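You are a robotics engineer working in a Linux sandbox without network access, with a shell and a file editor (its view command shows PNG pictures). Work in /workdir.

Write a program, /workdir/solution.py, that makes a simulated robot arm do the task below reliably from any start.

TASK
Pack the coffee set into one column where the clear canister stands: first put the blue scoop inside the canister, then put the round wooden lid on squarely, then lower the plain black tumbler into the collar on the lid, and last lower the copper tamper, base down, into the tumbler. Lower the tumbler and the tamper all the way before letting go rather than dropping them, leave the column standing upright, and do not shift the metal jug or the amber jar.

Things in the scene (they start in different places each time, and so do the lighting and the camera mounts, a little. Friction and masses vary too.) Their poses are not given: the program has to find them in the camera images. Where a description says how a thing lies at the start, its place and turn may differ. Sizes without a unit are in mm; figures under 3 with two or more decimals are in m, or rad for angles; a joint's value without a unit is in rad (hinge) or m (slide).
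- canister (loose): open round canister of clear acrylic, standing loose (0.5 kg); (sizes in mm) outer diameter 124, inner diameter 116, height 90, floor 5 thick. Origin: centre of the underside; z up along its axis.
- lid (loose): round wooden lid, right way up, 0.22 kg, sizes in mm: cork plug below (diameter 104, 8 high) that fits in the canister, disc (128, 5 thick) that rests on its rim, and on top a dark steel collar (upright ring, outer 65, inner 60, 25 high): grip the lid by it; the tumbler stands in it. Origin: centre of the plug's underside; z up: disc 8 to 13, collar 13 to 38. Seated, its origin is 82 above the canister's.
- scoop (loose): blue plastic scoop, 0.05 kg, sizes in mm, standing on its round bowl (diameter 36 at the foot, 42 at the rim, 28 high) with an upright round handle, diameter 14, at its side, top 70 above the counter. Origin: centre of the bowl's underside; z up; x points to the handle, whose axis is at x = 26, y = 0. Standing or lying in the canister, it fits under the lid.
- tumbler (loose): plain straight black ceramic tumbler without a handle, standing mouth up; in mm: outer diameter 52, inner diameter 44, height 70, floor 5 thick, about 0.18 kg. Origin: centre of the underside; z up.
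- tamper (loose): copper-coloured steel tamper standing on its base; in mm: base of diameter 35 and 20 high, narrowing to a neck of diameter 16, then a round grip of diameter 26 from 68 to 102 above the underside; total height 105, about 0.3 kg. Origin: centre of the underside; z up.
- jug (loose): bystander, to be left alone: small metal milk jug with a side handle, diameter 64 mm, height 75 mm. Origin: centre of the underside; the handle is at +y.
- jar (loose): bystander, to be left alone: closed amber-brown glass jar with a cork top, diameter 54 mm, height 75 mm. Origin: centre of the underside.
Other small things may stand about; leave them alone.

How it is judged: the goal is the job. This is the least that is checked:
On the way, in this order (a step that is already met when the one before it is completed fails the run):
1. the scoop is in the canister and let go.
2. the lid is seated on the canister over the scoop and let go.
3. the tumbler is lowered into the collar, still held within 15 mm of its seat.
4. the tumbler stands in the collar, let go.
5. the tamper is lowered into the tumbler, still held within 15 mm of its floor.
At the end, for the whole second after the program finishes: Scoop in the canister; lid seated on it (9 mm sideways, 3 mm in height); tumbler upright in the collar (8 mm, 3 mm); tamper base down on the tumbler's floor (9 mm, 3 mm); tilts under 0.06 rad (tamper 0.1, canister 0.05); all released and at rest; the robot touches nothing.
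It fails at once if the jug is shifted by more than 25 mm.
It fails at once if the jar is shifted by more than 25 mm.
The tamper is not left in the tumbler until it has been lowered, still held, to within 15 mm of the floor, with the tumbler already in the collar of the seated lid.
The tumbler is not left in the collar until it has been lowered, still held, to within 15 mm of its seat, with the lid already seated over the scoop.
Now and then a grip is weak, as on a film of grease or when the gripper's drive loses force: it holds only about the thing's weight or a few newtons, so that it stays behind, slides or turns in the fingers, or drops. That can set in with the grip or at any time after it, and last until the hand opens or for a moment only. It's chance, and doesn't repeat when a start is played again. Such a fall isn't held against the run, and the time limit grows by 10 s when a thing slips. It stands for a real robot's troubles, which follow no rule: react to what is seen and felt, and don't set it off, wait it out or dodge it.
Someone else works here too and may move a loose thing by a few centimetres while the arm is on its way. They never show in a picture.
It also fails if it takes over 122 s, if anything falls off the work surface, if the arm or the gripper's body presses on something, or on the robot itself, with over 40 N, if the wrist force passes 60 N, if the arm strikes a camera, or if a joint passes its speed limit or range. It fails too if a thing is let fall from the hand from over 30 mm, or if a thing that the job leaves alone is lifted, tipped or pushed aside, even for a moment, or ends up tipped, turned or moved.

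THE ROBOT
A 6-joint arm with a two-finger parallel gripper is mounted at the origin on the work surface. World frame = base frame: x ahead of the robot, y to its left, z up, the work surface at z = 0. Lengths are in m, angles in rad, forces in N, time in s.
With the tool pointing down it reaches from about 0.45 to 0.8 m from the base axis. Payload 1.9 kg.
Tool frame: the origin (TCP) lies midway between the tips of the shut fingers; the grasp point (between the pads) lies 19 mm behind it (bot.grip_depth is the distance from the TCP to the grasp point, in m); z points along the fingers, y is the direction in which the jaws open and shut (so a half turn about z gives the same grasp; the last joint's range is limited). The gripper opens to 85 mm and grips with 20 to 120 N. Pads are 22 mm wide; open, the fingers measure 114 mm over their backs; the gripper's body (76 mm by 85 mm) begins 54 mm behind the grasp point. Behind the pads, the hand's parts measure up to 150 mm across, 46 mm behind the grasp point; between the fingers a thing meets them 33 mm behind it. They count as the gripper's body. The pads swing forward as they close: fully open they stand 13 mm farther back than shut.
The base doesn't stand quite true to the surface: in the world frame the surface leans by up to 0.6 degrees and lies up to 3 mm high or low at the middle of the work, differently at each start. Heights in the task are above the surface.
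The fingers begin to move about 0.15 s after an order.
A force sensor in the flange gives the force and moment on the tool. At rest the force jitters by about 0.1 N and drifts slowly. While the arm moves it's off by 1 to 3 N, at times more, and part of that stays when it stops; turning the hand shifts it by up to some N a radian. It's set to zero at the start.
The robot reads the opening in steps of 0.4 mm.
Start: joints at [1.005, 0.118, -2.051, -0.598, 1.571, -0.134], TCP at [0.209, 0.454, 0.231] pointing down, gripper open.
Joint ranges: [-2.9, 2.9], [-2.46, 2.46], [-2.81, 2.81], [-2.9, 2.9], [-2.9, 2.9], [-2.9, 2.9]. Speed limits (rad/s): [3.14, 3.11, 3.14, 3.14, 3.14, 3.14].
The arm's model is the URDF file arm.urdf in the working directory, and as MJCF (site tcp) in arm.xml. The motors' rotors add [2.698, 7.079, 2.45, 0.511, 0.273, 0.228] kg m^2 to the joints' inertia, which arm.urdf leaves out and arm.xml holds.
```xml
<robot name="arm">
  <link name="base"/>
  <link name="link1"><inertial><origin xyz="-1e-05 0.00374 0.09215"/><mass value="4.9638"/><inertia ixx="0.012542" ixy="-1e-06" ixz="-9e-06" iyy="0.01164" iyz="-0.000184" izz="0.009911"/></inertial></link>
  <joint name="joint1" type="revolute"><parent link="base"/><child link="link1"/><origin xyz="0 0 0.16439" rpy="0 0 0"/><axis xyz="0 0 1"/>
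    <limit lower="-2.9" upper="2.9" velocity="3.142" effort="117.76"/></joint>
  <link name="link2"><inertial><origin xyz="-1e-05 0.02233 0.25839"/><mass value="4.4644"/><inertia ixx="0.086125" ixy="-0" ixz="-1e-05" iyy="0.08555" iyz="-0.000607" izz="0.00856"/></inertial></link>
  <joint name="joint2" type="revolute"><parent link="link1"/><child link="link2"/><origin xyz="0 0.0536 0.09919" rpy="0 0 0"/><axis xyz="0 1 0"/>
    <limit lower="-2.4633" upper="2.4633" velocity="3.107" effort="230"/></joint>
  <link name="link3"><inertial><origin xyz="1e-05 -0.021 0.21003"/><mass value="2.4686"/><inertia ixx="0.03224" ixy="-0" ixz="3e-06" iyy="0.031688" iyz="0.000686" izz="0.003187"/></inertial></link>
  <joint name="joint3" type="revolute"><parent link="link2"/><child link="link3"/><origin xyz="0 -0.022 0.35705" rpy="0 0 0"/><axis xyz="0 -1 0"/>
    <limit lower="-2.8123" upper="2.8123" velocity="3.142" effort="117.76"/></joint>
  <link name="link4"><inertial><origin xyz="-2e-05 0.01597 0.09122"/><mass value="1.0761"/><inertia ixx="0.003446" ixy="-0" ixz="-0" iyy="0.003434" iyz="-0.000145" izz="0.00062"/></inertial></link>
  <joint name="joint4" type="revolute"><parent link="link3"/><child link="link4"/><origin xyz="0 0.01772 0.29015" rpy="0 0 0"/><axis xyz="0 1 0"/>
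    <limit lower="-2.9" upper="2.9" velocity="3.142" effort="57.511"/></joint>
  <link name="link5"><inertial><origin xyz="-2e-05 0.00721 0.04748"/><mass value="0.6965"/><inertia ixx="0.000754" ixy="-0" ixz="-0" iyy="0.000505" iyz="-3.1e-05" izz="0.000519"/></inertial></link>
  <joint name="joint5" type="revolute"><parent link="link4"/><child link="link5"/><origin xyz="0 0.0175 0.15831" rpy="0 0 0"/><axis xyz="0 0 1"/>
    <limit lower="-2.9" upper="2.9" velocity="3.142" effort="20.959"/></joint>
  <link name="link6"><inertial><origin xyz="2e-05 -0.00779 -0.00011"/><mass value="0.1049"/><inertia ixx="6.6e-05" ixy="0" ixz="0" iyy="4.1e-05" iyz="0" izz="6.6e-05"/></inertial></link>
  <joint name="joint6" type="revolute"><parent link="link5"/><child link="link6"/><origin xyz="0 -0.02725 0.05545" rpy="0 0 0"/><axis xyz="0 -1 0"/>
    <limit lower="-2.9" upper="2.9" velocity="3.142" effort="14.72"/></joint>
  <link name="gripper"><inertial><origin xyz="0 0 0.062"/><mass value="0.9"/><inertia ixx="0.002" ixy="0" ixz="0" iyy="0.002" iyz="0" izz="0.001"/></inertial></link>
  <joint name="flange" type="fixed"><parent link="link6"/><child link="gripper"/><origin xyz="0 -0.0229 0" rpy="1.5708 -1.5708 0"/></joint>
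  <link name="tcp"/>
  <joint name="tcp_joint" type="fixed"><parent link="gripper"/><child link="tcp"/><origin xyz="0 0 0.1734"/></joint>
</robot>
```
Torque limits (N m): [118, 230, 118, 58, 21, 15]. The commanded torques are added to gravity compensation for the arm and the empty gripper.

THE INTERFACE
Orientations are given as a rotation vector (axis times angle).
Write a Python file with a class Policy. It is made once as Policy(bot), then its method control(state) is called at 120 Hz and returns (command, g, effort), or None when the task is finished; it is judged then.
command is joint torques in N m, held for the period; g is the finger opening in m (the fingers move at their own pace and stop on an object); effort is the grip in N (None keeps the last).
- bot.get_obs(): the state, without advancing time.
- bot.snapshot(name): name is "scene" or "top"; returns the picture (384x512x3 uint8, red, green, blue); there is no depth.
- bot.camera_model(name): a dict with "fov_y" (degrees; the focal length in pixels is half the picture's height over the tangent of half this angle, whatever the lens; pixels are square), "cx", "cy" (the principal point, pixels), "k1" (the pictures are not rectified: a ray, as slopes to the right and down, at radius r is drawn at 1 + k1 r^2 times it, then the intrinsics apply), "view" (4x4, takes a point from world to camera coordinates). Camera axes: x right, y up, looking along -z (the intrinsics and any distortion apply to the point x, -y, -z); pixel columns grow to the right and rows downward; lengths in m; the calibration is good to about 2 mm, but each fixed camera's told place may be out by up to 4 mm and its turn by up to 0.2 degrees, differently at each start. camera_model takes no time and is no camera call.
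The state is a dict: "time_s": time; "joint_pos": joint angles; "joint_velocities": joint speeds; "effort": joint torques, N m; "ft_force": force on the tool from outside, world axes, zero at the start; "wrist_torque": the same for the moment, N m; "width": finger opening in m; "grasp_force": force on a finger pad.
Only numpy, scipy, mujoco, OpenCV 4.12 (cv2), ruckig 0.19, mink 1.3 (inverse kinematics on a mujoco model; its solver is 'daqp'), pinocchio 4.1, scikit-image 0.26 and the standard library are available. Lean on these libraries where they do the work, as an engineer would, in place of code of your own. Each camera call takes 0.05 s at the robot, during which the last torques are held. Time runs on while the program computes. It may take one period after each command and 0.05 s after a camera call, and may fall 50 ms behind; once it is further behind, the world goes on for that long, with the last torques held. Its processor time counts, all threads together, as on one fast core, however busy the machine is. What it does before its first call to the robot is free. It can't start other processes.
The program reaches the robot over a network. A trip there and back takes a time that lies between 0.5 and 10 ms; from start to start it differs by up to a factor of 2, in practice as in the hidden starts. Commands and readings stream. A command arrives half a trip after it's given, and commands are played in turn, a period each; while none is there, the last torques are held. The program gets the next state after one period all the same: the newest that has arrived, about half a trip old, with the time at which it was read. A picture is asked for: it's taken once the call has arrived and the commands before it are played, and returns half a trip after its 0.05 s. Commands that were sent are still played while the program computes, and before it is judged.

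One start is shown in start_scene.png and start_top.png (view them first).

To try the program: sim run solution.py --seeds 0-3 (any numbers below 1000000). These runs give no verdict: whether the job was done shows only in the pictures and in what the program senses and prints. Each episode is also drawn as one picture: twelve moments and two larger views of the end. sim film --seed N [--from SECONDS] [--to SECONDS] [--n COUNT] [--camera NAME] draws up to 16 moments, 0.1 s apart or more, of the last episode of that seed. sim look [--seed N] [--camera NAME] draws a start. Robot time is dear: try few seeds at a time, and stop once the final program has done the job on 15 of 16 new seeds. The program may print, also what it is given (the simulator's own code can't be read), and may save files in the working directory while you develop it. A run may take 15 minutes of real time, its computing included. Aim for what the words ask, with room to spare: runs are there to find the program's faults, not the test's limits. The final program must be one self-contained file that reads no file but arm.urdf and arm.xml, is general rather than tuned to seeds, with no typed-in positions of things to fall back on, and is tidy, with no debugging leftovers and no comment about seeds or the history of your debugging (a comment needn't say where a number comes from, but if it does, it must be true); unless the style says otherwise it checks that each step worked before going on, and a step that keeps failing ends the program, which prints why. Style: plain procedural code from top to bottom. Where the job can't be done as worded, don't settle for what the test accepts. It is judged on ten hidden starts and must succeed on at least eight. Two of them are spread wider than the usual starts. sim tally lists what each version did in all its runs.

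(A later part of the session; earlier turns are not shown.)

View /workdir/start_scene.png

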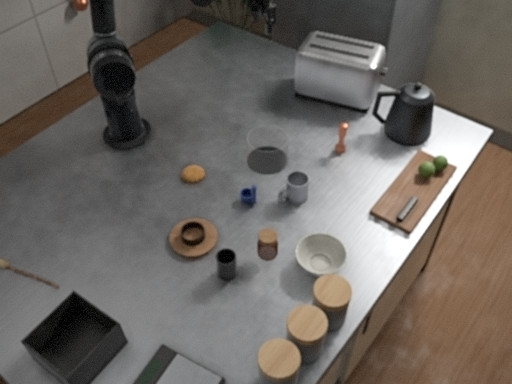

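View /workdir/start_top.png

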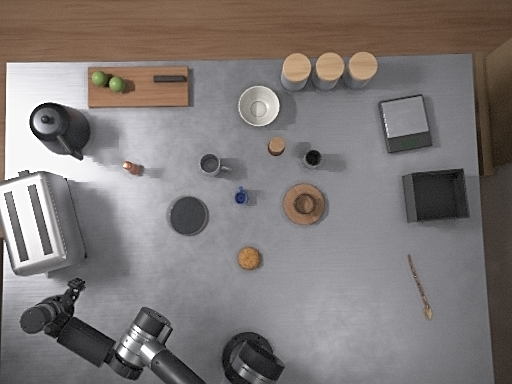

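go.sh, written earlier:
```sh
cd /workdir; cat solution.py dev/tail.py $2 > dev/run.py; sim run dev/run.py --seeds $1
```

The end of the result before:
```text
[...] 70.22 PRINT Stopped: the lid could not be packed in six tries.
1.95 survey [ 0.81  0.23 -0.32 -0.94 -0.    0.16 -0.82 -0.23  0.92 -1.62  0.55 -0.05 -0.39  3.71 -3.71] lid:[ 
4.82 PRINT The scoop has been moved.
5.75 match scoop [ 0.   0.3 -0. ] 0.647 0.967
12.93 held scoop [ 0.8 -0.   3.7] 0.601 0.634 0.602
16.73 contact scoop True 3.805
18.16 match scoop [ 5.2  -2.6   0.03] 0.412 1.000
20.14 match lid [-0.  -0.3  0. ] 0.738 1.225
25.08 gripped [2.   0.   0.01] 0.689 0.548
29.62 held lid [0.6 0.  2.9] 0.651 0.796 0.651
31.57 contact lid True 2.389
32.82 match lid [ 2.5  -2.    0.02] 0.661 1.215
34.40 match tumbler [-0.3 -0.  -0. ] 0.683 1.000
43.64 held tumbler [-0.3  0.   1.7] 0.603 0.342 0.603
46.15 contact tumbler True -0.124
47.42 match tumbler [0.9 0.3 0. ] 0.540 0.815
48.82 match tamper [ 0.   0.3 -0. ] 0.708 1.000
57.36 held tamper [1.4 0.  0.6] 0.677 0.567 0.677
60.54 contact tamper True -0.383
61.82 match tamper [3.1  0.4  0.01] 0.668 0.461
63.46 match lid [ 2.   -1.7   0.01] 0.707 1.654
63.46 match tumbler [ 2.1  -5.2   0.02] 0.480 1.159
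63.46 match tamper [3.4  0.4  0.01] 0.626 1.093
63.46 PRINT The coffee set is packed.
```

```bash
cd /workdir; cat > dev/hz.py <<'E'
import sys; sys.path.insert(0,'dev')
from rp import *
for f in sorted(glob.glob('logs/*.pkl')):
    L=pickle.load(open(f,'rb')); S=L['st']; at=lambda t: tool_pose(S[np.searchsorted(S[:,0],t),1:7]).p
    g={};c={}
    for n in L['notes']:
        w=n.split()
        if w[1]=='grip': g[w[2]]=at(float(w[0]))
        if w[1]=='contact': c[w[2]]=at(float(w[0]))
    if len(c)<4: continue
    H=dict(scoop=5,lid=82,tumbler=95,tamper=100)
    dz=np.array([(c[n][2]-g[n][2])*1e3-H[n] for n in H]); A=np.array([c[n][:2]-g[n][:2] for n in H])
    fix=L['looks'][-1]['fix']; print(f,'dz',dz,'pred',A@fix[13:]*1e3,'res',dz-A@fix[13:]*1e3,'est',fix[13:]*1e3,'ls',np.linalg.lstsq(A[1:],dz[1:])[0],(A*1e3).round().tolist())
rig.fix=np.zeros(15)
q=np.array([1.005,0.118,-2.051,-0.598,1.571,-0.134])
for d in (0,.3): R=tool_pose(q+[0,0,0,0,0,d]).R; print(np.arctan2(R[1,1],R[0,1]))
E
python dev/hz.py; for k in 04770 10207 15795 42469; do echo $k; python dev/tr.py $k; done; python dev/tr.py 04770 21.5 24.3 8
```

```text
logs/04770.pkl dz [2.  1.8 1.9 0.4] pred [-1.7 -2.1 -2.1 -0.9] res [3.7 3.9 4.  1.4] est [1.2 5.2] ls [-3.4 -4.9] [[-145.0, -292.0], [169.0, -444.0], [9.0, -400.0], [75.0, -198.0]]
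logs/10207.pkl dz [ 2.8 -1.6 -4.2 -2.4] pred [-3.1 -4.6 -5.9 -3.2] res [5.9 3.1 1.7 0.8] est [10.3  6.8] ls [10.9  1. ] [[-109.0, -296.0], [-94.0, -540.0], [-352.0, -338.0], [-211.0, -147.0]]
logs/13463.pkl dz [-5.3 -2.8 -1.3 -2.7] pred [-1.5 -4.1 -2.9 -3.9] res [-3.8  1.2  1.6  1.2] est [6.7 7.1] ls [0.8 7. ] [[-229.0, 1.0], [-177.0, -406.0], [-236.0, -192.0], [-245.0, -313.0]]
logs/42469.pkl dz [0.9 0.6 0.7 0.6] pred [-2.5 -1.9 -1.6 -1.3] res [3.4 2.4 2.3 1.9] est [ 3.7 -2.9] ls [-3.   0.5] [[-343.0, 424.0], [-101.0, 525.0], [-164.0, 330.0], [-170.0, 236.0]]
-0.43180004138387795
-0.731800041211559
04770
7.58 [-0.66 -0.89 10.49] [ 0.01 53.9   0.  ]
15.07 [-2.22 -0.8  10.44] [ 0.01 54.93  0.04]
21.02 [ 0.44 -5.17 15.45] [ 0.06 14.03  0.  ]
21.63 [  2.56   1.14 -13.02] [0.08 0.   0.09]
23.32 [-14.42  -6.64  49.87] [ 0.06 48.73  0.  ]
34.75 [-0.79 -0.94 13.23] [ 0.05 23.25  0.  ]
36.70 [-3.58 -0.92 20.77] [ 0.05 56.12  0.  ]
50.38 [-1.27  0.15 18.98] [ 0.02 56.78  0.  ]
10207
14.08 [-1.18  0.8  15.38] [ 0.01 53.89  0.  ]
31.73 [-4.13 -4.14 18.3 ] [ 0.06 19.95  0.  ]
34.02 [-18.91  -7.45  48.14] [ 0.06 48.76  0.  ]
46.37 [-2.57  6.68 14.37] [ 0.05 15.12  0.  ]
48.26 [-7.35  1.46 12.15] [ 0.05 21.44  0.  ]
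55.57 [-1.84  2.68 12.93] [ 0.05 58.76  0.07]
62.85 [-1.44 -1.73 10.81] [ 0.02 57.33  0.  ]
69.73 [-2.81  3.13 10.79] [ 0.02 55.38  0.  ]
15795
6.28 [-3.08  1.48 11.44] [ 0.01 56.89  0.  ]
14.65 [-4.4   1.61 11.15] [ 0.01 55.16  0.  ]
20.74 [-6.95 -5.13 21.64] [ 0.06 20.86  0.  ]
23.02 [-11.74  -4.59  41.25] [ 0.06 52.17  0.  ]
23.54 [  4.95   3.74 -35.76] [ 0.06 60.78  0.  ]
30.40 [-2.95  1.94 11.18] [ 0.06 61.91  0.  ]
45.42 [-2.82  0.42 10.87] [ 0.05 22.17  0.  ]
55.38 [-1.4   0.43 11.97] [ 0.05 24.21  0.  ]
65.31 [-0.35  0.62 13.6 ] [ 0.05 24.42  0.  ]
75.21 [-0.94  0.55 14.82] [ 0.05 23.79  0.  ]
85.12 [-1.37  0.48 12.37] [ 0.05 24.26  0.  ]
42469
8.32 [-0.19 -0.31 12.35] [ 0.01 54.02  0.  ]
16.73 [-0.78 -1.12 13.75] [ 0.01 55.16  0.04]
22.80 [-3.61  1.43 15.39] [ 0.06 19.55  0.  ]
25.09 [-12.79  10.9   45.51] [ 0.06 50.73  0.  ]
31.57 [-1.84 -1.51 12.44] [ 0.06 61.85  0.08]
37.07 [ 0.52 -1.49 13.09] [ 0.05 20.48  0.  ]
37.67 [  0.57   2.18 -10.04] [0.07 0.   0.07]
39.01 [-3.39 -0.44 22.49] [ 0.05 55.56  0.  ]
39.48 [  1.13   0.24 -11.73] [ 0.05 57.28  0.  ]
53.50 [-0.09  1.13 12.55] [ 0.02 57.29  0.  ]
21.51 [373.97 274.07  14.78] [ 0.03 -0.25  0.04] [-0.84 -1.55 -0.74] [-0.01  0.    0.02] 84.9 0.0
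21.57 [374.12 274.14  14.86] [ 0.19 -0.18  0.12] [-0.71 -1.5  -0.58] [ 0.01 -0.01  0.02] 84.9 0.0
21.64 [374.17 274.16  14.88] [ 0.23 -0.15  0.14] [-1.35 -0.94 -0.8 ] [ 0.01 -0.03  0.02] 84.9 0.0
21.71 [374.16 274.17  14.88] [ 0.23 -0.14  0.14] [-0.87 -1.39 -0.28] [ 0.01 -0.01  0.01] 84.9 0.0
21.77 [374.16 274.17  14.88] [ 0.24 -0.13  0.14] [-0.52 -0.81  0.12] [ 0.   -0.01  0.  ] 84.9 0.0
21.84 [374.16 274.17  14.88] [ 0.24 -0.11  0.14] [0.46 0.51 0.87] [-0.   -0.01  0.  ] 84.9 0.0
21.91 [374.16 274.17  14.88] [ 0.25 -0.1   0.14] [-0.15  0.67  0.05] [ 0.   -0.01 -0.  ] 84.9 0.0
21.98 [374.16 274.16  14.87] [ 0.25 -0.09  0.13] [-0.63  0.59  0.84] [-0.   -0.    0.01] 84.9 0.0
22.04 [374.16 274.16  14.87] [ 0.25 -0.07  0.13] [-0.69  0.3   0.96] [-0.03  0.01 -0.02] 84.9 0.0
22.11 [374.16 274.16  14.87] [ 0.26 -0.06  0.13] [ 0.53  1.79 -0.41] [-0.01 -0.01 -0.02] 84.9 0.0
22.18 [374.16 274.16  14.88] [ 0.26 -0.04  0.14] [-0.79  2.06  0.39] [-0.01 -0.01 -0.03] 84.9 0.0
22.24 [374.16 274.17  14.88] [ 0.26 -0.02  0.14] [-1.01  2.66 -1.2 ] [-0.01 -0.   -0.03] 84.9 0.0
22.31 [374.17 274.16  14.88] [ 0.28 -0.01  0.15] [-1.56  3.68 -0.39] [-0.01 -0.   -0.03] 84.9 0.0
22.38 [374.17 274.17  14.88] [0.28 0.01 0.14] [-1.47  4.56  1.31] [-0.03 -0.01 -0.03] 84.9 0.0
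22.44 [374.16 274.17  14.88] [0.28 0.02 0.14] [-0.5   3.92  0.2 ] [-0.02 -0.02 -0.02] 84.9 0.0
22.51 [374.16 274.17  14.88] [0.28 0.03 0.14] [-1.98  4.78 -0.78] [-0.03 -0.02 -0.01] 84.9 0.0
22.57 [374.17 274.17  14.88] [0.28 0.03 0.14] [-1.66  4.2  -0.15] [-0.04 -0.01 -0.03] 84.9 0.0
22.64 [374.16 274.17  14.88] [0.28 0.03 0.14] [-1.48  4.15 -0.37] [-0.04  0.   -0.03] 84.9 0.0
22.71 [374.16 274.16  14.88] [0.28 0.03 0.14] [-1.67  3.61 -0.25] [-0.03  0.   -0.03] 84.9 0.0
22.77 [374.16 274.16  14.87] [0.28 0.03 0.14] [-1.83  3.96 -0.03] [-0.03 -0.01 -0.02] 84.9 0.0
22.84 [374.17 274.16  14.88] [0.29 0.03 0.14] [-1.88  3.9  -0.16] [-0.04 -0.02 -0.02] 81.7 0.0
22.91 [374.17 274.17  14.88] [0.29 0.03 0.14] [-1.93  3.7  -0.18] [-0.02  0.   -0.03] 72.7 0.0
22.98 [374.31 274.26  15.09] [0.43 0.13 0.35] [-4.7   3.03 15.74] [-0.3   0.47 -0.03] 65.2 19.1
23.04 [374.32 274.27  15.07] [0.44 0.13 0.33] [-4.64  3.55 17.94] [-0.24  0.49 -0.04] 65.2 19.3
23.31 [374.32 274.26  15.06] [0.44 0.12 0.32] [-4.66  3.49 18.04] [-0.21  0.51 -0.04] 65.2 19.3
23.38 [374.61 274.41  15.45] [0.72 0.27 0.67] [-10.6    0.19  30.72] [-1.05  1.86 -0.03] 64.1 52.3
23.44 [374.61 274.41  15.76] [0.73 0.28 0.5 ] [-1.56  5.67  5.43] [ 0.    0.01 -0.05] 63.7 58.6
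23.51 [373.93 274.04  16.01] [ 0.06 -0.09 -0.58] [-1.68  4.59 -2.85] [-0.03 -0.01 -0.03] 63.7 60.7
23.57 [373.41 273.77  17.35] [-0.46 -0.37 -1.2 ] [-1.66  3.67 -2.62] [-0.03 -0.01 -0.02] 63.7 60.7
23.64 [373.38 273.75  19.47] [-0.49 -0.38 -1.08] [-1.77  3.94 -2.49] [-0.03 -0.02 -0.03] 63.7 60.7
23.71 [373.56 273.84  21.24] [-0.32 -0.29 -0.79] [-1.85  4.11 -2.78] [-0.02  0.   -0.03] 63.7 60.7
23.77 [373.8  273.97  22.16] [-0.08 -0.17 -0.5 ] [-1.55  4.38 -3.18] [-0.01 -0.01 -0.03] 63.7 60.7
23.84 [373.87 274.01  22.34] [-0.01 -0.12 -0.4 ] [-1.77  4.14 -3.47] [-0.02  0.02 -0.04] 63.7 60.7
23.91 [373.91 274.02  22.45] [ 0.03 -0.11 -0.39] [-2.4   4.22 -3.92] [-0.04  0.03 -0.03] 63.7 60.7
23.98 [373.94 274.05  24.43] [ 0.06 -0.09 -0.21] [-1.6   4.15 -4.58] [-0.   -0.01 -0.04] 63.7 60.8
24.04 [373.77 273.95  29.99] [-0.1  -0.18 -0.16] [-2.27  5.12 -4.4 ] [-0.04 -0.   -0.05] 63.7 60.8
24.11 [373.84 273.99  39.47] [-0.04 -0.15 -0.06] [-2.97  4.47 -4.6 ] [-0.02 -0.   -0.02] 63.7 60.8
24.18 [373.68 273.92  51.13] [-0.2  -0.22 -0.11] [-1.59  4.65 -3.25] [-0.02  0.01 -0.02] 63.7 60.8
24.24 [373.53 273.83  62.98] [-0.35 -0.3  -0.26] [-2.57  4.6  -4.21] [-0.04  0.   -0.02] 63.7 60.8
```

```bash
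cd /workdir; cat > dev/t7.py <<'E'
import sys,time; sys.path.insert(0,'dev')
from t5 import *
R=[]
for i,f in enumerate(sorted(glob.glob('data/g*.pkl'))):
    d=start(f); R.append((rig.told,list(rig.pairs)))
pickle.dump(R,open('data/pairs.pkl','wb'))
E
python dev/t7.py; cat > dev/t8.py <<'E'
import sys; sys.path.insert(0,'dev')
from rp import *
R=pickle.load(open('data/pairs.pkl','rb')); z=np.zeros(15)
def diffs(told,pairs,fix,g):
    rig.told=told; t,c=(make_camera(n,fix) for n in CAMERAS); t.focal*=1+g[0]; c.focal*=1+g[1]; c.k1+=g[2]*5
    return np.array([(unproject(t,a,h,fix)-unproject(c,b,h,fix))[:2]*1e3 for a,b,h in pairs]).ravel()
X=[];Y=[];W=[];Ks=[]
for told,pairs in R:
    y=diffs(told,pairs,z,np.zeros(3)); J=np.array([diffs(told,pairs,np.eye(15)[i]*CALIBRATION_SPREAD,np.zeros(3))-y for i in range(15)]).T
    G=np.array([diffs(told,pairs,z,np.eye(3)[i]*.01)-y for i in range(3)]).T
    w=np.linalg.cholesky(np.linalg.inv(J@J.T+np.eye(10))).T
    X.append(w@np.c_[G,np.eye(10)]);Y.append(w@y);W.append((J,y,G))
X=np.vstack(X);Y=np.hstack(Y)
np.set_printoptions(precision=2)
print('none',Y@Y/len(Y))
for cols in ([0,1,2],list(range(3,13)),list(range(13))):
    A=X[:,cols]; C=np.linalg.inv(A.T@A+np.eye(len(cols))*.1); b=C@A.T@Y; r=Y-A@b; print(b,np.sqrt(np.diag(C)),r@r/len(r))
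    full=np.zeros(13);full[cols]=b
    sl=np.array([-(J.T@np.linalg.solve(J@J.T+np.eye(10)*1.7,y-np.c_[G,np.eye(10)]@full))[13:]*6 for J,y,G in W]); print(' slopes',sl.mean(0),sl.std(0))
E
python dev/t8.py
```

```text
none 1.609960155073342
[-0.16  0.07 -2.3 ] [0.72 0.73 0.82] 1.556398779373275
 slopes [2.96 3.42] [3.26 3.34]
[-0.89 -0.18 -1.97  2.21  0.14  0.11 -0.39  0.55  0.97  0.09] [1.02 1.01 1.02 0.99 0.99 0.98 0.99 0.98 0.99 0.99] 1.1618395401962354
 slopes [0.45 2.55] [2.84 3.6 ]
[-0.64 -0.8  -1.03 -0.49 -1.19 -1.76  1.18  0.59 -0.69 -0.01 -0.27  1.48 -0.7 ] [0.85 0.86 0.92 1.03 1.06 1.02 1.06 1.01 1.02 1.01 1.02 1.01 1.03] 1.1018476210354733
 slopes [0.61 1.43] [2.8  3.67]
```

```bash
cd /workdir; PYTHONPATH=dev python - <<'E'
from ed import *
between("def easiest_yaw","# -------",'''def easiest_yaw(yaw, p, then=0.0):
    """The yaw or its half turn, whichever at p moves the last joint less and leaves it room for
    a further turn; and how far that joint moves."""
    now = tool_pose(rig.goal)
    yaws = yaw + np.array([0, np.pi])
    swung = np.arctan2(p[1], p[0]) - np.arctan2(now.p[1], now.p[0])
    last = wrapped(rig.goal[5] + swung - yaws + np.arctan2(now.R[1, 1], now.R[0, 1]))
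    effort = np.abs(last - rig.goal[5]) + 10 * (np.maximum(np.abs(last), np.abs(last - then)) > 2.6)
    return yaws[effort.argmin()], effort.min()


''')
rep('''def pose(p, R):''','''def wrapped(angle):
    return (angle + np.pi) % (2 * np.pi) - np.pi


def pose(p, R):''')
rep("            return IK.q.copy()","            return np.r_[IK.q[:5], wrapped(IK.q[5])]")
rep('"daqp", 1e-9), 1.0)','"daqp", 1e-9, limits=[]), 1.0)')
rep('''knots[-1]))
    return knots''','''knots[-1]))
    knots = np.array(knots)
    last = np.unwrap(knots[:, 5])
    knots[:, 5] = last + np.linspace(0, knots[-1, 5] - last[-1], len(knots))
    return knots''')
rep('''while the hand turns evenly to R."""''','''while the hand turns evenly to R,
    the long way round if the last joint's range demands it."""''')
rep('''    headings = np.array([easiest_yaw(yaw, p, turn) for yaw in yaws])
    now = tool_pose(rig.goal).R[:, 1]
    effort = np.abs(headings - np.arctan2(now[1], now[0]))
''','''    headings, effort = np.transpose([easiest_yaw(yaw, p, turn) for yaw in yaws])
''')
rep("toward[0]), base.p))","toward[0]), base.p)[0])")
between("    heading = np.arctan2(tool.p[1]","    except Trouble",'''    heading = np.arctan2(tool.p[1], tool.p[0])
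    seed = np.r_[heading, rig.home[1:]]
    twist = tool_pose(seed).R.T @ tool.R
    seed[5] += np.arctan2(twist[1, 0] - twist[0, 1], twist[0, 0] + twist[1, 1])
    try:
        q = solve_joints(tool.p, tool.R, seed)
''')
rep('''    rig.force = HOLDING_FORCE
    yield from rise(0.008, speed=0.04)
''','''    yield from rise(0.006, speed=0.04)
    rig.force = HOLDING_FORCE
    yield from wait(0.1)
''')
rep("2 * MM, 0.006, 0.006]","2 * MM, 0.0045, 0.0045]")
rep('''"jar": [(BODY["jar"], "warm", 0.65), (BODY["jar"], "edge", 0.35)]''','''"jar": [(BODY["jar"], "warm", 0.5), (BODY["jar"], "edge", 0.5)]''')
rep('''if name not in ("scoop", "jug"):''','''if name in ("lid", "canister", "tamper", "tumbler"):''')
rep('''    for _ in range(5):
        for stage''','''    inside = job.rim - 0.003
    for _ in range(5):
        for stage''')
rep('''        if height() < job.rim - 0.004:
            rig.lowered = True
            return felt and abs(height() - job.seat) < 0.005
''','''        if height() < inside:
            rig.lowered = True
            return felt and abs(height() - job.seat) < (0.01 if name == "scoop" else 0.005)
        inside = max(inside, min(height() - 0.005, job.rim))
''')
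rep("(job.seat - 0.007, 0.02)","(job.seat - 0.009, 0.02)")
E
python dev/t7.py; sed -i 's/np.eye(10)/np.eye(8)/g; s/range(3,13)/range(3,11)/; s/range(13)/range(11)/; s/np.zeros(13)/np.zeros(11)/; s/\*6 for/*4.5 for/' dev/t8.py; sed -i "s/^np.set_print.*/&; print('raw slopes',np.mean([-(J.T@np.linalg.solve(J@J.T+np.eye(8)*1.7,y))[13:]*4.5 for J,y,G in W],0))/" dev/t8.py; python dev/t8.py
cat > dev/rim.py <<'E'

# dev test: spoil the aim so that the thing lands on the rim
_co=carry_over
_rs=np.random.RandomState(int(abs(hash(str(np.random.rand())))%1000))
def carry_over(name):
    yield from _co(name)
    if name!='scoop':
        a=_rs.rand()*6.28; d=np.array([np.cos(a),np.sin(a),0])*dict(lid=.009,tumbler=.007,tamper=.007)[name]
        note('PRINT spoil',name,d*1e3)
        yield from move(tool_pose(rig.goal).p+d)
E
mkdir -p old; mv logs/* old; sh dev/go.sh 6,7 dev/rim.py;  grep -hE "PRINT|held|contact|gripped|rim|quick|moved" logs/*.txt | cut -c1-110
```

```text
raw slopes [2.26 2.66]
none 1.699812474692782
[-0.89 -0.74 -2.01] [0.84 0.83 0.88] 1.6362255969746329
 slopes [2.03 2.27] [2.21 2.8 ]
[-0.93 -0.09 -2.11  2.33 -0.45  0.69  0.89  0.23] [1.07 1.06 1.06 1.03 1.03 1.02 1.03 1.03] 1.1286132841350454
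 slopes [0.39 1.85] [1.66 2.85]
[-1.44 -1.73 -0.34 -0.3  -1.16 -1.78  1.27  0.01 -0.28  1.6  -0.82] [0.99 0.99 1.   1.08 1.11 1.07 1.11 1.06 1.07 1.06 1.08] 1.0380097042954215
 slopes [0.56 0.81] [1.6  2.95]
seed 6: ran (70.58 s, 2.2 s of it while the program computed)
  peaks (forces smoothed over 0.04 s; joint_speed as a share of its limit): {'wrist_N': 15.31, 'joint_speed': 0.61}
  printed:
    69.1 The coffee set is packed.
    log 34429
seed 7: ran (73.78 s, 2.08 s of it while the program computed)
  peaks (forces smoothed over 0.04 s; joint_speed as a share of its limit): {'wrist_N': 13.27, 'joint_speed': 0.61}
  printed:
    72.3 The coffee set is packed.
    log 15795
seed 6 drawn, picture: /workdir/pics/film_35_6.png
seed 7 drawn, picture: /workdir/pics/film_35_7.png
2 run
10.76 held scoop [0.  0.  0.3] 0.641 0.594 0.641
14.58 contact scoop True -1.248
22.95 gripped [ 0.3  -1.1  -0.01] 0.518 0.596
28.32 held lid [-0.9  0.  -2. ] 0.688 0.676 0.688
28.32 PRINT spoil lid [-0.3 -9.   0. ]
30.13 contact lid True 6.192
31.56 rim [-1.18  1.35  5.58 -0.04  0.    0.  ] [ 38.94 -53.22   0.  ]
31.83 held lid [-1.1 -0.  -2. ] 0.687 0.646 0.687
33.30 contact lid True -0.605
43.49 held tumbler [-0.9  0.  18.5] 0.432 0.305 0.418
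43.49 PRINT spoil tumbler [-4.89 -5.01  0.  ]
44.95 contact tumbler True 24.939
46.38 rim [-0.54  0.56  5.18  0.13  0.21 -0.02] [-19.54   1.36   0.  ]
46.65 held tumbler [-0.6 -0.  11.6] 0.475 0.300 0.395
47.50 contact tumbler True 24.917
48.92 rim [-0.65  0.84  6.85  0.07  0.17 -0.01] [ -5.21 -16.86   0.  ]
49.20 held tumbler [ 0.3 -0.  30.1] 0.485 0.303 0.374
51.41 contact tumbler True 0.253
62.11 held tamper [-0.3 -0.   2. ] 0.613 0.511 0.613
62.11 PRINT spoil tamper [-3.95 -5.78  0.  ]
63.61 contact tamper True 64.018
65.03 rim [-0.08  0.83  3.1   0.1   0.04 -0.  ] [ -6.05 -36.95   0.  ]
65.30 held tamper [ 0.3 -0.   0.8] 0.606 0.476 0.606
68.18 contact tamper True -0.219
72.28 PRINT The coffee set is packed.
11.22 held scoop [-2.3  0.   1.7] 0.461 0.639 0.461
14.87 contact scoop True 1.865
22.81 gripped [-0.9 -0.6 -0. ] 0.656 0.562
26.73 held lid [0. 0. 0.] 0.610 0.752 0.610
26.73 PRINT spoil lid [ 7.8  -4.49  0.  ]
28.44 contact lid True 8.305
29.87 rim [-2.09 -0.14  5.34 -0.16  0.18 -0.06] [ 40.35 -25.92   0.  ]
30.13 held lid [-0.9 -0.   1.1] 0.618 0.730 0.616
31.62 contact lid True 1.002
39.85 held tumbler [-1.6  0.   1.1] 0.657 0.329 0.637
39.85 PRINT spoil tumbler [-0.47 -6.98  0.  ]
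41.24 contact tumbler True 26.425
42.67 rim [-0.66  0.14  4.78 -0.02  0.23 -0.02] [-18.86 -10.97   0.  ]
42.93 held tumbler [-1.5 -0.   8.9] 0.556 0.318 0.558
43.79 contact tumbler True 26.296
45.22 rim [-1.27  0.57  7.45 -0.09  0.23 -0.03] [  5.73 -28.67   0.  ]
45.49 held tumbler [-2.4  0.  -0.3] 0.563 0.318 0.563
47.71 contact tumbler True 1.637
59.71 held tamper [-0.6  0.   0.6] 0.567 0.539 0.567
59.71 PRINT spoil tamper [7.   0.21 0.  ]
61.22 contact tamper True 63.357
62.64 rim [-0.51 -0.32  4.03 -0.06  0.07 -0.  ] [14.95  3.96  0.  ]
62.91 held tamper [-0.6  0.   5.6] 0.588 0.420 0.570
65.79 contact tamper True -1.139
69.08 PRINT The coffee set is packed.
```

```bash
cd /workdir; cat > dev/t9.py <<'E'
import sys,time; sys.path.insert(0,'dev')
from t5 import *
np.set_printoptions(precision=2)
C=cylinder;c=circle
V={'cur':MARKS['canister'],'a':[(C(62,0,5),'dark',1)],'b':[(c(62,5),'dark',1)],'c':[(c(61,5),'dark',.7),(c(57,90),'dark',.3)],'d':[(C(61,2,5),'dark',.7),(c(58,90),'dark',.3)],'e':[(c(62,5),'dark',.5),(c(58,5),'dark',.25),(c(57,90),'dark',.25)],'f':[(c(62,5),'dark',.8),(c(57,90),'dark',.2)]}
out={k:[] for k in V}
for i,f in enumerate(sorted(glob.glob('data/g*.pkl'))):
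    MARKS['canister']=V['cur']; start(f); del rig.pairs[1]; calibrate()
    for k,m in V.items():
        MARKS['canister']=m; at=rig.things['canister']; a,b=fit_apart('canister',pose(on_surface(at.p),surface_frame()))
        out[k].append(np.r_[(a.p-b.p)[:2]*1e3,a.p[:2]*1e3,a.score,b.score])
med=np.median([out[k] for k in V],0)
for k in V: o=np.array(out[k]); print(k,o[:,:2].mean(0),o[:,:2].std(0),'top dev',(o-med)[:,2:4].mean(0),(o-med)[:,2:4].std(0),o[:,4:].min(0))
E
python dev/t9.py
cat > dev/tip.py <<'E'

# dev test: tip each thing over on the counter before packing it
_pack=pack
def pack(name):
    if name in TIP:
        yield from pick(name)
        yield from rise(0.13)
        spot=free_spots(np.array([.55,0,0]),0.11)[0]
        h=np.arctan2(spot[1],spot[0])+np.random.uniform(-.9,.9)
        y=easiest_yaw(h+np.pi/2,spot)[0]
        yield from travel(arc(tool_pose(rig.goal).p,at_height(spot,.2)),pointing_down(y),.3)
        R=rot(np.cross(UP,[np.cos(h),np.sin(h),0])*dict(scoop=1.0,tumbler=.9,tamper=.6)[name])@pointing_down(y)
        if np.random.rand()<FLIP:
            yield from move(at_height(spot,.2),pointing_down(y))
        yield from move(at_height(spot,.2),R,speed=.05)
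        yield from lower_to_surface()
        yield from rise(.1)
        yield from relocate(name)
    yield from _pack(name)
TIP=('scoop','tamper'); FLIP=0
E
sed "s/^TIP=.*/TIP=('tumbler',); FLIP=0/" dev/tip.py > dev/tip2.py
mv logs/* old; sh dev/go.sh 10 dev/tip.py;  sh dev/go.sh 11 dev/tip2.py; grep -hE "PRINT|contact|options|turn|  z | z \[|grip " logs/*.txt | cut -c1-150
```

```text
cur [-2.05  1.88] [1.49 1.96] top dev [-0.25 -0.48] [0.55 0.75] [0.5  0.39]
a [-1.37  2.14] [2.01 2.25] top dev [ 0.19 -0.4 ] [0.93 1.17] [0.63 0.51]
b [-2.3   3.71] [1.48 2.18] top dev [ 0.06 -0.31] [0.9  1.13] [0.62 0.48]
c [-2.27  2.68] [1.45 2.49] top dev [-0.02  0.17] [0.26 0.65] [0.53 0.4 ]
d [-1.71  2.26] [1.35 2.44] top dev [0.16 0.39] [0.32 0.56] [0.54 0.41]
e [-2.55  2.35] [1.35 2.12] top dev [-0.28 -0.54] [0.55 0.75] [0.5  0.38]
f [-2.51  3.01] [1.61 2.45] top dev [0.04 0.3 ] [0.34 0.53] [0.6  0.44]
seed 10: ran (8.17 s, 1.43 s of it while the program computed)
  peaks (forces smoothed over 0.04 s; joint_speed as a share of its limit): {'wrist_N': 7.93, 'joint_speed': 0.26}
  printed:
    6.7 Stopped: the grip on the scoop is weak.
    log 39681
seed 10 drawn, picture: /workdir/pics/film_36_10.png
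1 run
seed 11: ran (63.59 s, 9.56 s of it while the program computed)
  peaks (forces smoothed over 0.04 s; joint_speed as a share of its limit): {'wrist_N': 16.75, 'joint_speed': 0.61}
  printed:
    6.9 Trying again: the grip on the scoop is weak.
    53.0 Trying again: the tumbler lies where the hand cannot stand it up.
    54.2 Trying again: the tumbler lies where the hand cannot stand it up.
    55.6 Trying again: the tumbler lies where the hand cannot stand it up.
    57.2 Trying again: the tumbler lies where the hand cannot stand it up.
    58.4 Trying again: the tumbler lies where the hand cannot stand it up.
    60.1 Trying again: the tumbler lies where the hand cannot stand it up.
    62.0 Stopped: the tumbler could not be packed in six tries.
    log 00163
seed 11 drawn, picture: /workdir/pics/film_37_11.png
1 run
6.27 grip scoop 0.013 21.228
6.86 PRINT Trying again: the grip on the scoop is weak.
12.37 grip scoop 0.013 21.253
19.96 contact scoop True -0.480
28.16 grip lid 0.064 20.225
35.08 contact lid True 0.603
40.42 grip tumbler 0.051 21.105
52.97 options 
      [ 536.19 -245.73    0.84] z [-0.  0.  1.] 0.44 2.00 
      [ 529.49 -244.53    0.82] z [-0.  0.  1.] 0.39 2.00 
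      [250.69 510.47  -2.62] z [-0.  0.  1.] 0.22 1.29 
      [586.4  347.4   -1.09] z [-0.  0.  1.] 0.14 2.00 
      [ 478.71 -228.03   18.18] z [ 0.76 -0.19  0.62] 0.32 2.00 
      [ 499.1  -221.71   26.87] z [ 0.96 -0.28  0.  ] 0.56 2.00 
      [ 635.95 -250.18   27.08] z [-0.99  0.16  0.  ] 0.41 1.74 
      [ 506.32 -315.15   27.  ] z [0.16 0.99 0.  ] 0.34 2.00 
      [387.84 270.82  94.2 ] z [-0.  0.  1.] 0.37 2.00 
      [387.14 266.22 119.21] z [-0.  0.  1.] 0.33 2.00 
      [419.44 228.03  94.43] z [-0.  0.  1.] 0.38 2.00
52.97 PRINT Trying again: the tumbler lies where the hand cannot stand it up.
54.25 options 
      [ 536.19 -245.73    0.84] z [-0.  0.  1.] 0.43 2.00 
      [ 529.49 -244.13    0.82] z [-0.  0.  1.] 0.39 2.00 
      [250.39 510.47  -2.62] z [-0.  0.  1.] 0.21 1.29 
      [586.4  347.1   -1.09] z [-0.  0.  1.] 0.14 2.00 
      [ 499.1  -221.71   26.87] z [ 0.96 -0.28  0.  ] 0.57 2.00 
      [ 498.9  -221.71   26.87] z [ 0.96 -0.28  0.  ] 0.57 2.00 
      [ 635.55 -250.18   27.08] z [-0.99  0.16  0.  ] 0.42 1.75 
      [ 506.72 -315.45   27.  ] z [0.16 0.99 0.  ] 0.35 2.00 
      [387.24 270.82  94.2 ] z [-0.  0.  1.] 0.36 2.00 
      [387.14 266.22 119.21] z [-0.  0.  1.] 0.34 2.00 
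      [418.84 229.53  94.42] z [-0.  0.  1.] 0.39 2.00
54.25 PRINT Trying again: the tumbler lies where the hand cannot stand it up.
55.57 options 
      [ 536.19 -244.53    0.84] z [-0.  0.  1.] 0.44 2.00 
      [ 529.49 -244.53    0.82] z [-0.  0.  1.] 0.39 2.00 
      [250.39 510.47  -2.62] z [-0.  0.  1.] 0.24 1.28 
      [586.4  347.4   -1.09] z [-0.  0.  1.] 0.14 2.00 
      [ 499.1  -221.71   26.87] z [ 0.96 -0.28  0.  ] 0.56 2.00 
      [ 499.1  -221.81   26.87] z [ 0.96 -0.28  0.  ] 0.56 2.00 
      [ 635.95 -250.18   27.08] z [-0.99  0.16  0.  ] 0.42 1.74 
      [ 507.22 -315.45   27.  ] z [0.16 0.99 0.  ] 0.34 2.00 
      [387.54 270.52  94.2 ] z [-0.  0.  1.] 0.37 2.00 
      [387.44 265.52 119.22] z [-0.  0.  1.] 0.33 2.00 
      [419.14 227.73  94.43] z [-0.  0.  1.] 0.39 2.00
55.57 PRINT Trying again: the tumbler lies where the hand cannot stand it up.
57.23 options 
      [ 536.19 -245.73    0.84] z [-0.  0.  1.] 0.44 2.00 
      [ 529.49 -244.53    0.82] z [-0.  0.  1.] 0.39 2.00 
      [249.79 510.47  -2.62] z [-0.  0.  1.] 0.23 1.28 
      [586.4  347.4   -1.09] z [-0.  0.  1.] 0.14 2.00 
      [ 499.   -221.51   26.87] z [ 0.96 -0.28  0.  ] 0.56 2.00 
      [ 499.1  -221.51   26.87] z [ 0.96 -0.28  0.  ] 0.56 2.00 
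      [ 635.75 -250.18   27.08] z [-0.99  0.16  0.  ] 0.41 1.75 
      [ 506.32 -315.15   27.  ] z [0.16 0.99 0.  ] 0.34 2.00 
      [387.24 270.52  94.2 ] z [-0.  0.  1.] 0.37 2.00 
      [387.14 266.22 119.21] z [-0.  0.  1.] 0.33 2.00 
      [419.44 228.03  94.43] z [-0.  0.  1.] 0.38 2.00
57.23 PRINT Trying again: the tumbler lies where the hand cannot stand it up.
58.43 options 
      [ 536.19 -245.73    0.84] z [-0.  0.  1.] 0.44 2.00 
      [ 529.49 -244.43    0.82] z [-0.  0.  1.] 0.40 2.00 
      [598.89 360.27  -1.22] z [-0.  0.  1.] 0.17 2.00 
      [586.4  347.7   -1.09] z [-0.  0.  1.] 0.14 2.00 
      [ 499.1  -221.21   26.87] z [ 0.96 -0.28  0.  ] 0.56 2.00 
      [ 499.1  -221.81   26.87] z [ 0.96 -0.28  0.  ] 0.56 2.00 
      [ 636.05 -250.18   27.08] z [-0.99  0.16  0.  ] 0.42 1.74 
      [ 507.12 -315.45   27.  ] z [0.16 0.99 0.  ] 0.34 2.00 
      [387.84 270.82  94.2 ] z [-0.  0.  1.] 0.37 2.00 
      [387.14 266.22 119.21] z [-0.  0.  1.] 0.34 2.00 
      [419.14 228.03  94.43] z [-0.  0.  1.] 0.39 2.00
58.43 PRINT Trying again: the tumbler lies where the hand cannot stand it up.
60.07 options 
      [ 536.49 -246.03    0.85] z [-0.  0.  1.] 0.44 2.00 
      [ 529.49 -244.43    0.82] z [-0.  0.  1.] 0.39 2.00 
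      [600.29 363.57  -1.23] z [-0.  0.  1.] 0.17 2.00 
      [586.4  346.5   -1.09] z [-0.  0.  1.] 0.14 2.00 
      [ 499.   -221.51   26.87] z [ 0.96 -0.28  0.  ] 0.56 2.00 
      [ 499.2  -221.71   26.87] z [ 0.96 -0.28  0.  ] 0.56 2.00 
      [ 636.05 -249.88   27.08] z [-0.99  0.16  0.  ] 0.41 1.75 
      [ 507.12 -315.15   27.  ] z [0.16 0.99 0.  ] 0.35 2.00 
      [387.54 270.52  94.2 ] z [-0.  0.  1.] 0.36 2.00 
      [387.14 266.22 119.21] z [-0.  0.  1.] 0.33 2.00 
      [419.14 228.03  94.43] z [-0.  0.  1.] 0.39 2.00
60.07 PRINT Trying again: the tumbler lies where the hand cannot stand it up.
61.96 options 
      [ 536.19 -245.43    0.84] z [-0.  0.  1.] 0.43 2.00 
      [ 529.49 -244.43    0.82] z [-0.  0.  1.] 0.39 2.00 
      [249.99 510.47  -2.62] z [-0.  0.  1.] 0.24 1.33 
      [586.4  348.9   -1.09] z [-0.  0.  1.] 0.14 2.00 
      [ 499.   -221.81   26.87] z [ 0.96 -0.28  0.  ] 0.57 2.00 
      [ 499.   -222.01   26.87] z [ 0.96 -0.28  0.  ] 0.57 2.00 
      [ 635.95 -250.18   27.08] z [-0.99  0.16  0.  ] 0.41 1.74 
      [ 506.32 -315.45   27.  ] z [0.16 0.99 0.  ] 0.34 2.00 
      [387.54 270.52  94.2 ] z [-0.  0.  1.] 0.36 2.00 
      [387.44 265.82 119.21] z [-0.  0.  1.] 0.34 2.00 
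      [418.84 227.73  94.43] z [-0.  0.  1.] 0.39 2.00
61.96 PRINT Stopped: the tumbler could not be packed in six tries.
6.08 grip scoop 0.013 21.170
6.67 PRINT Stopped: the grip on the scoop is weak.
```

```bash
cd /workdir; python dev/tr.py 39681 6.0 7 5; python dev/tr.py 00163 6.2 7.3 5; cat > dev/v2.py <<'E'
import sys; sys.path.insert(0,'dev')
from rp import *
L=pickle.load(open('logs/%s.pkl'%sys.argv[1],'rb')); name=sys.argv[2]; r=[]
for t in map(float,sys.argv[3:]):
    i=np.argmin([abs(k['state']['time_s']-t) for k in L['looks']]); k=L['looks'][i]; load(L,k)
    nx=L['looks'][min(i+1,len(L['looks'])-1)]['things']; at=nx.get(name) or rig.things[name]
    r.append(np.hstack([crop(k,v,middle(name,at),it,36,5) for v in CAMERAS for it in ([],[(name,at)])]))
cv2.imwrite('pics/z.png',np.vstack(r))
E
python dev/v2.py 00163 tumbler 52
```

View /workdir/pics/z.png

```text
6.01 [541.65 108.21  46.82] [ 0.26 -0.1   0.17] [0.86 2.42 0.54] [-0.06 -0.03 -0.01] 13.0 21.4
6.05 [541.65 108.21  46.81] [ 0.26 -0.11  0.16] [1.11 1.98 0.92] [-0.07 -0.01 -0.02] 13.0 21.2
6.09 [541.64 108.22  46.8 ] [ 0.25 -0.1   0.16] [1.14 2.02 1.05] [-0.07  0.02 -0.01] 13.0 21.2
6.13 [541.64 108.2   46.81] [ 0.25 -0.11  0.14] [1.01 1.79 1.27] [-0.07 -0.   -0.03] 13.0 21.2
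6.17 [541.64 108.21  46.81] [ 0.25 -0.1  -0.03] [1.09 2.02 0.57] [-0.06 -0.02  0.  ] 13.0 21.2
6.22 [541.76 108.22  47.18] [ 0.37 -0.1  -0.12] [ 0.38  1.97 -0.81] [-0.05  0.01 -0.02] 13.0 21.1
6.26 [541.9  108.23  48.02] [ 0.51 -0.09 -0.06] [ 0.82  2.16 -0.93] [-0.05  0.01 -0.02] 13.4 9.7
6.30 [541.93 108.24  49.07] [ 0.54 -0.08 -0.01] [ 0.73  2.04 -0.8 ] [-0.04  0.01 -0.  ] 13.8 2.3
6.34 [541.89 108.23  50.19] [ 0.5  -0.08  0.03] [ 1.58  2.09 -0.37] [-0.05  0.03 -0.01] 13.8 2.1
6.38 [541.8  108.22  51.21] [ 0.41 -0.1   0.05] [ 1.21  2.09 -0.34] [-0.06  0.02 -0.02] 13.8 2.0
6.42 [541.7  108.21  52.  ] [ 0.31 -0.1   0.03] [ 0.89  1.92 -0.31] [-0.06  0.02  0.  ] 13.8 1.9
6.47 [541.61 108.21  52.45] [ 0.22 -0.11  0.01] [0.95 2.41 0.32] [-0.06  0.01  0.01] 13.8 1.9
6.51 [541.54 108.2   52.61] [ 0.15 -0.11 -0.01] [ 1.23  2.14 -0.08] [-0.06  0.01  0.  ] 13.8 1.9
6.55 [541.53 108.2   52.63] [ 0.14 -0.12 -0.02] [0.84 2.2  0.24] [-0.07  0.02  0.01] 13.8 1.9
6.59 [541.53 108.2   52.63] [ 0.14 -0.12 -0.02] [1.13 2.29 0.25] [-0.06  0.04  0.  ] 13.8 1.9
6.63 [541.53 108.2   52.63] [ 0.14 -0.12 -0.02] [1.16 1.84 0.31] [-0.05  0.04  0.  ] 13.8 2.2
6.67 [541.53 108.2   52.63] [ 0.14 -0.11 -0.01] [1.27 2.44 0.24] [-0.05  0.04  0.  ] 13.8 2.2
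6.72 [541.53 108.19  52.63] [ 0.14 -0.12 -0.02] [1.03 2.12 0.28] [-0.06  0.04 -0.  ] 13.8 2.3
6.76 [541.53 108.2   52.64] [ 0.14 -0.11 -0.01] [1.38 2.11 0.53] [-0.04  0.03  0.01] 13.8 2.3
6.80 [541.53 108.2   52.63] [ 0.14 -0.12 -0.02] [1.34 2.13 0.19] [-0.05  0.04  0.01] 13.8 2.3
6.84 [541.53 108.2   52.63] [ 0.14 -0.11 -0.02] [1.09 2.23 0.17] [-0.07  0.04  0.01] 13.8 2.3
6.21 [508.77  34.27  45.64] [ 0.26 -0.12  0.18] [-1.08 -0.25  2.89] [-0.12 -0.05 -0.  ] 13.0 21.1
6.25 [508.76  34.28  45.63] [ 0.26 -0.12  0.16] [-0.94 -0.07  3.07] [-0.1  -0.06  0.  ] 13.0 21.2
6.29 [508.76  34.28  45.64] [ 0.26 -0.11  0.17] [-1.33 -0.2   3.09] [-0.13 -0.06  0.02] 13.0 21.2
6.33 [508.76  34.28  45.64] [ 0.26 -0.11  0.13] [-1.05 -0.18  2.89] [-0.11 -0.06  0.01] 13.0 21.2
6.38 [508.76  34.28  45.68] [ 0.26 -0.11 -0.05] [-1.77 -0.2   0.57] [-0.05 -0.    0.01] 13.0 21.0
6.42 [508.91  34.28  46.18] [ 0.41 -0.11 -0.07] [-1.08  0.72 -0.46] [ 0.01 -0.01  0.01] 13.0 20.9
6.46 [508.99  34.27  47.06] [ 0.49 -0.12 -0.02] [-1.7   0.17 -0.74] [ 0.02 -0.01  0.  ] 13.0 20.9
6.50 [508.98  34.27  48.13] [ 0.48 -0.12  0.01] [-2.19  0.84 -0.62] [ 0.01 -0.01  0.01] 13.0 20.9
6.54 [508.9   34.28  49.21] [ 0.4  -0.11  0.01] [-1.7   0.91 -0.23] [-0.    0.    0.01] 13.0 20.9
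6.58 [508.81  34.29  50.19] [ 0.31 -0.11  0.01] [-1.91  0.87 -0.02] [ 0.   -0.    0.02] 13.0 20.9
6.62 [508.7   34.3   50.89] [ 0.19 -0.09 -0.02] [-1.95  1.61 -0.11] [-0.   -0.01  0.03] 13.0 20.9
6.67 [508.61  34.3   51.27] [ 0.1  -0.09 -0.04] [-1.95  1.02 -0.24] [ 0.02 -0.01  0.02] 13.0 20.9
6.71 [508.55  34.31  51.4 ] [ 0.05 -0.09 -0.06] [-1.56  1.12 -1.01] [-0.01  0.01  0.02] 13.0 20.9
6.75 [508.55  34.31  51.4 ] [ 0.04 -0.09 -0.06] [-2.26  1.15 -0.34] [0.02 0.02 0.02] 13.0 20.9
6.79 [508.56  34.3   51.41] [ 0.05 -0.09 -0.06] [-2.21  0.78 -0.85] [0.01 0.   0.01] 13.8 6.5
6.83 [508.56  34.31  51.41] [ 0.05 -0.08 -0.06] [-2.15  1.1  -0.3 ] [0.   0.01 0.02] 13.8 3.2
6.88 [508.56  34.31  51.42] [ 0.05 -0.08 -0.05] [-1.96  1.8  -0.21] [0.06 0.01 0.03] 13.8 2.6
6.92 [508.56  34.31  51.42] [ 0.06 -0.08 -0.04] [-1.47  1.1  -0.15] [-0.01 -0.01  0.03] 13.8 2.6
6.96 [508.56  34.31  51.42] [ 0.06 -0.08 -0.04] [-1.84  0.84 -0.2 ] [-0.03  0.01  0.02] 13.8 2.6
7.00 [508.56  34.3   51.42] [ 0.06 -0.09 -0.01] [-1.46  1.18 -0.11] [-0.02 -0.01  0.03] 13.8 2.6
7.04 [508.56  34.3   51.38] [ 0.06 -0.09  0.24] [-1.38  1.19  0.62] [ 0.   -0.04  0.03] 13.8 2.6
7.08 [508.29  34.32  50.7 ] [-0.21 -0.07  0.22] [-1.64  0.99  0.7 ] [-0.03 -0.01  0.02] 13.8 2.7
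7.12 [508.02  34.34  49.51] [-0.47 -0.05  0.06] [-2.19  0.88  0.53] [-0.03 -0.03  0.04] 13.8 2.9
7.17 [507.88  34.34  48.15] [-0.61 -0.04 -0.07] [-2.14  0.58  0.47] [-0.04 -0.02  0.01] 13.8 3.1
7.21 [507.91  34.35  46.86] [-0.59 -0.04 -0.1 ] [-2.14  0.33  0.81] [-0.04 -0.02  0.02] 13.8 3.2
7.25 [508.01  34.34  45.62] [-0.49 -0.04 -0.09] [-1.44  1.33  0.96] [0.01 0.01 0.02] 13.8 3.4
7.29 [508.12  34.34  44.4 ] [-0.38 -0.04 -0.07] [-1.69  0.36  1.07] [0.02 0.   0.02] 13.8 3.5
```

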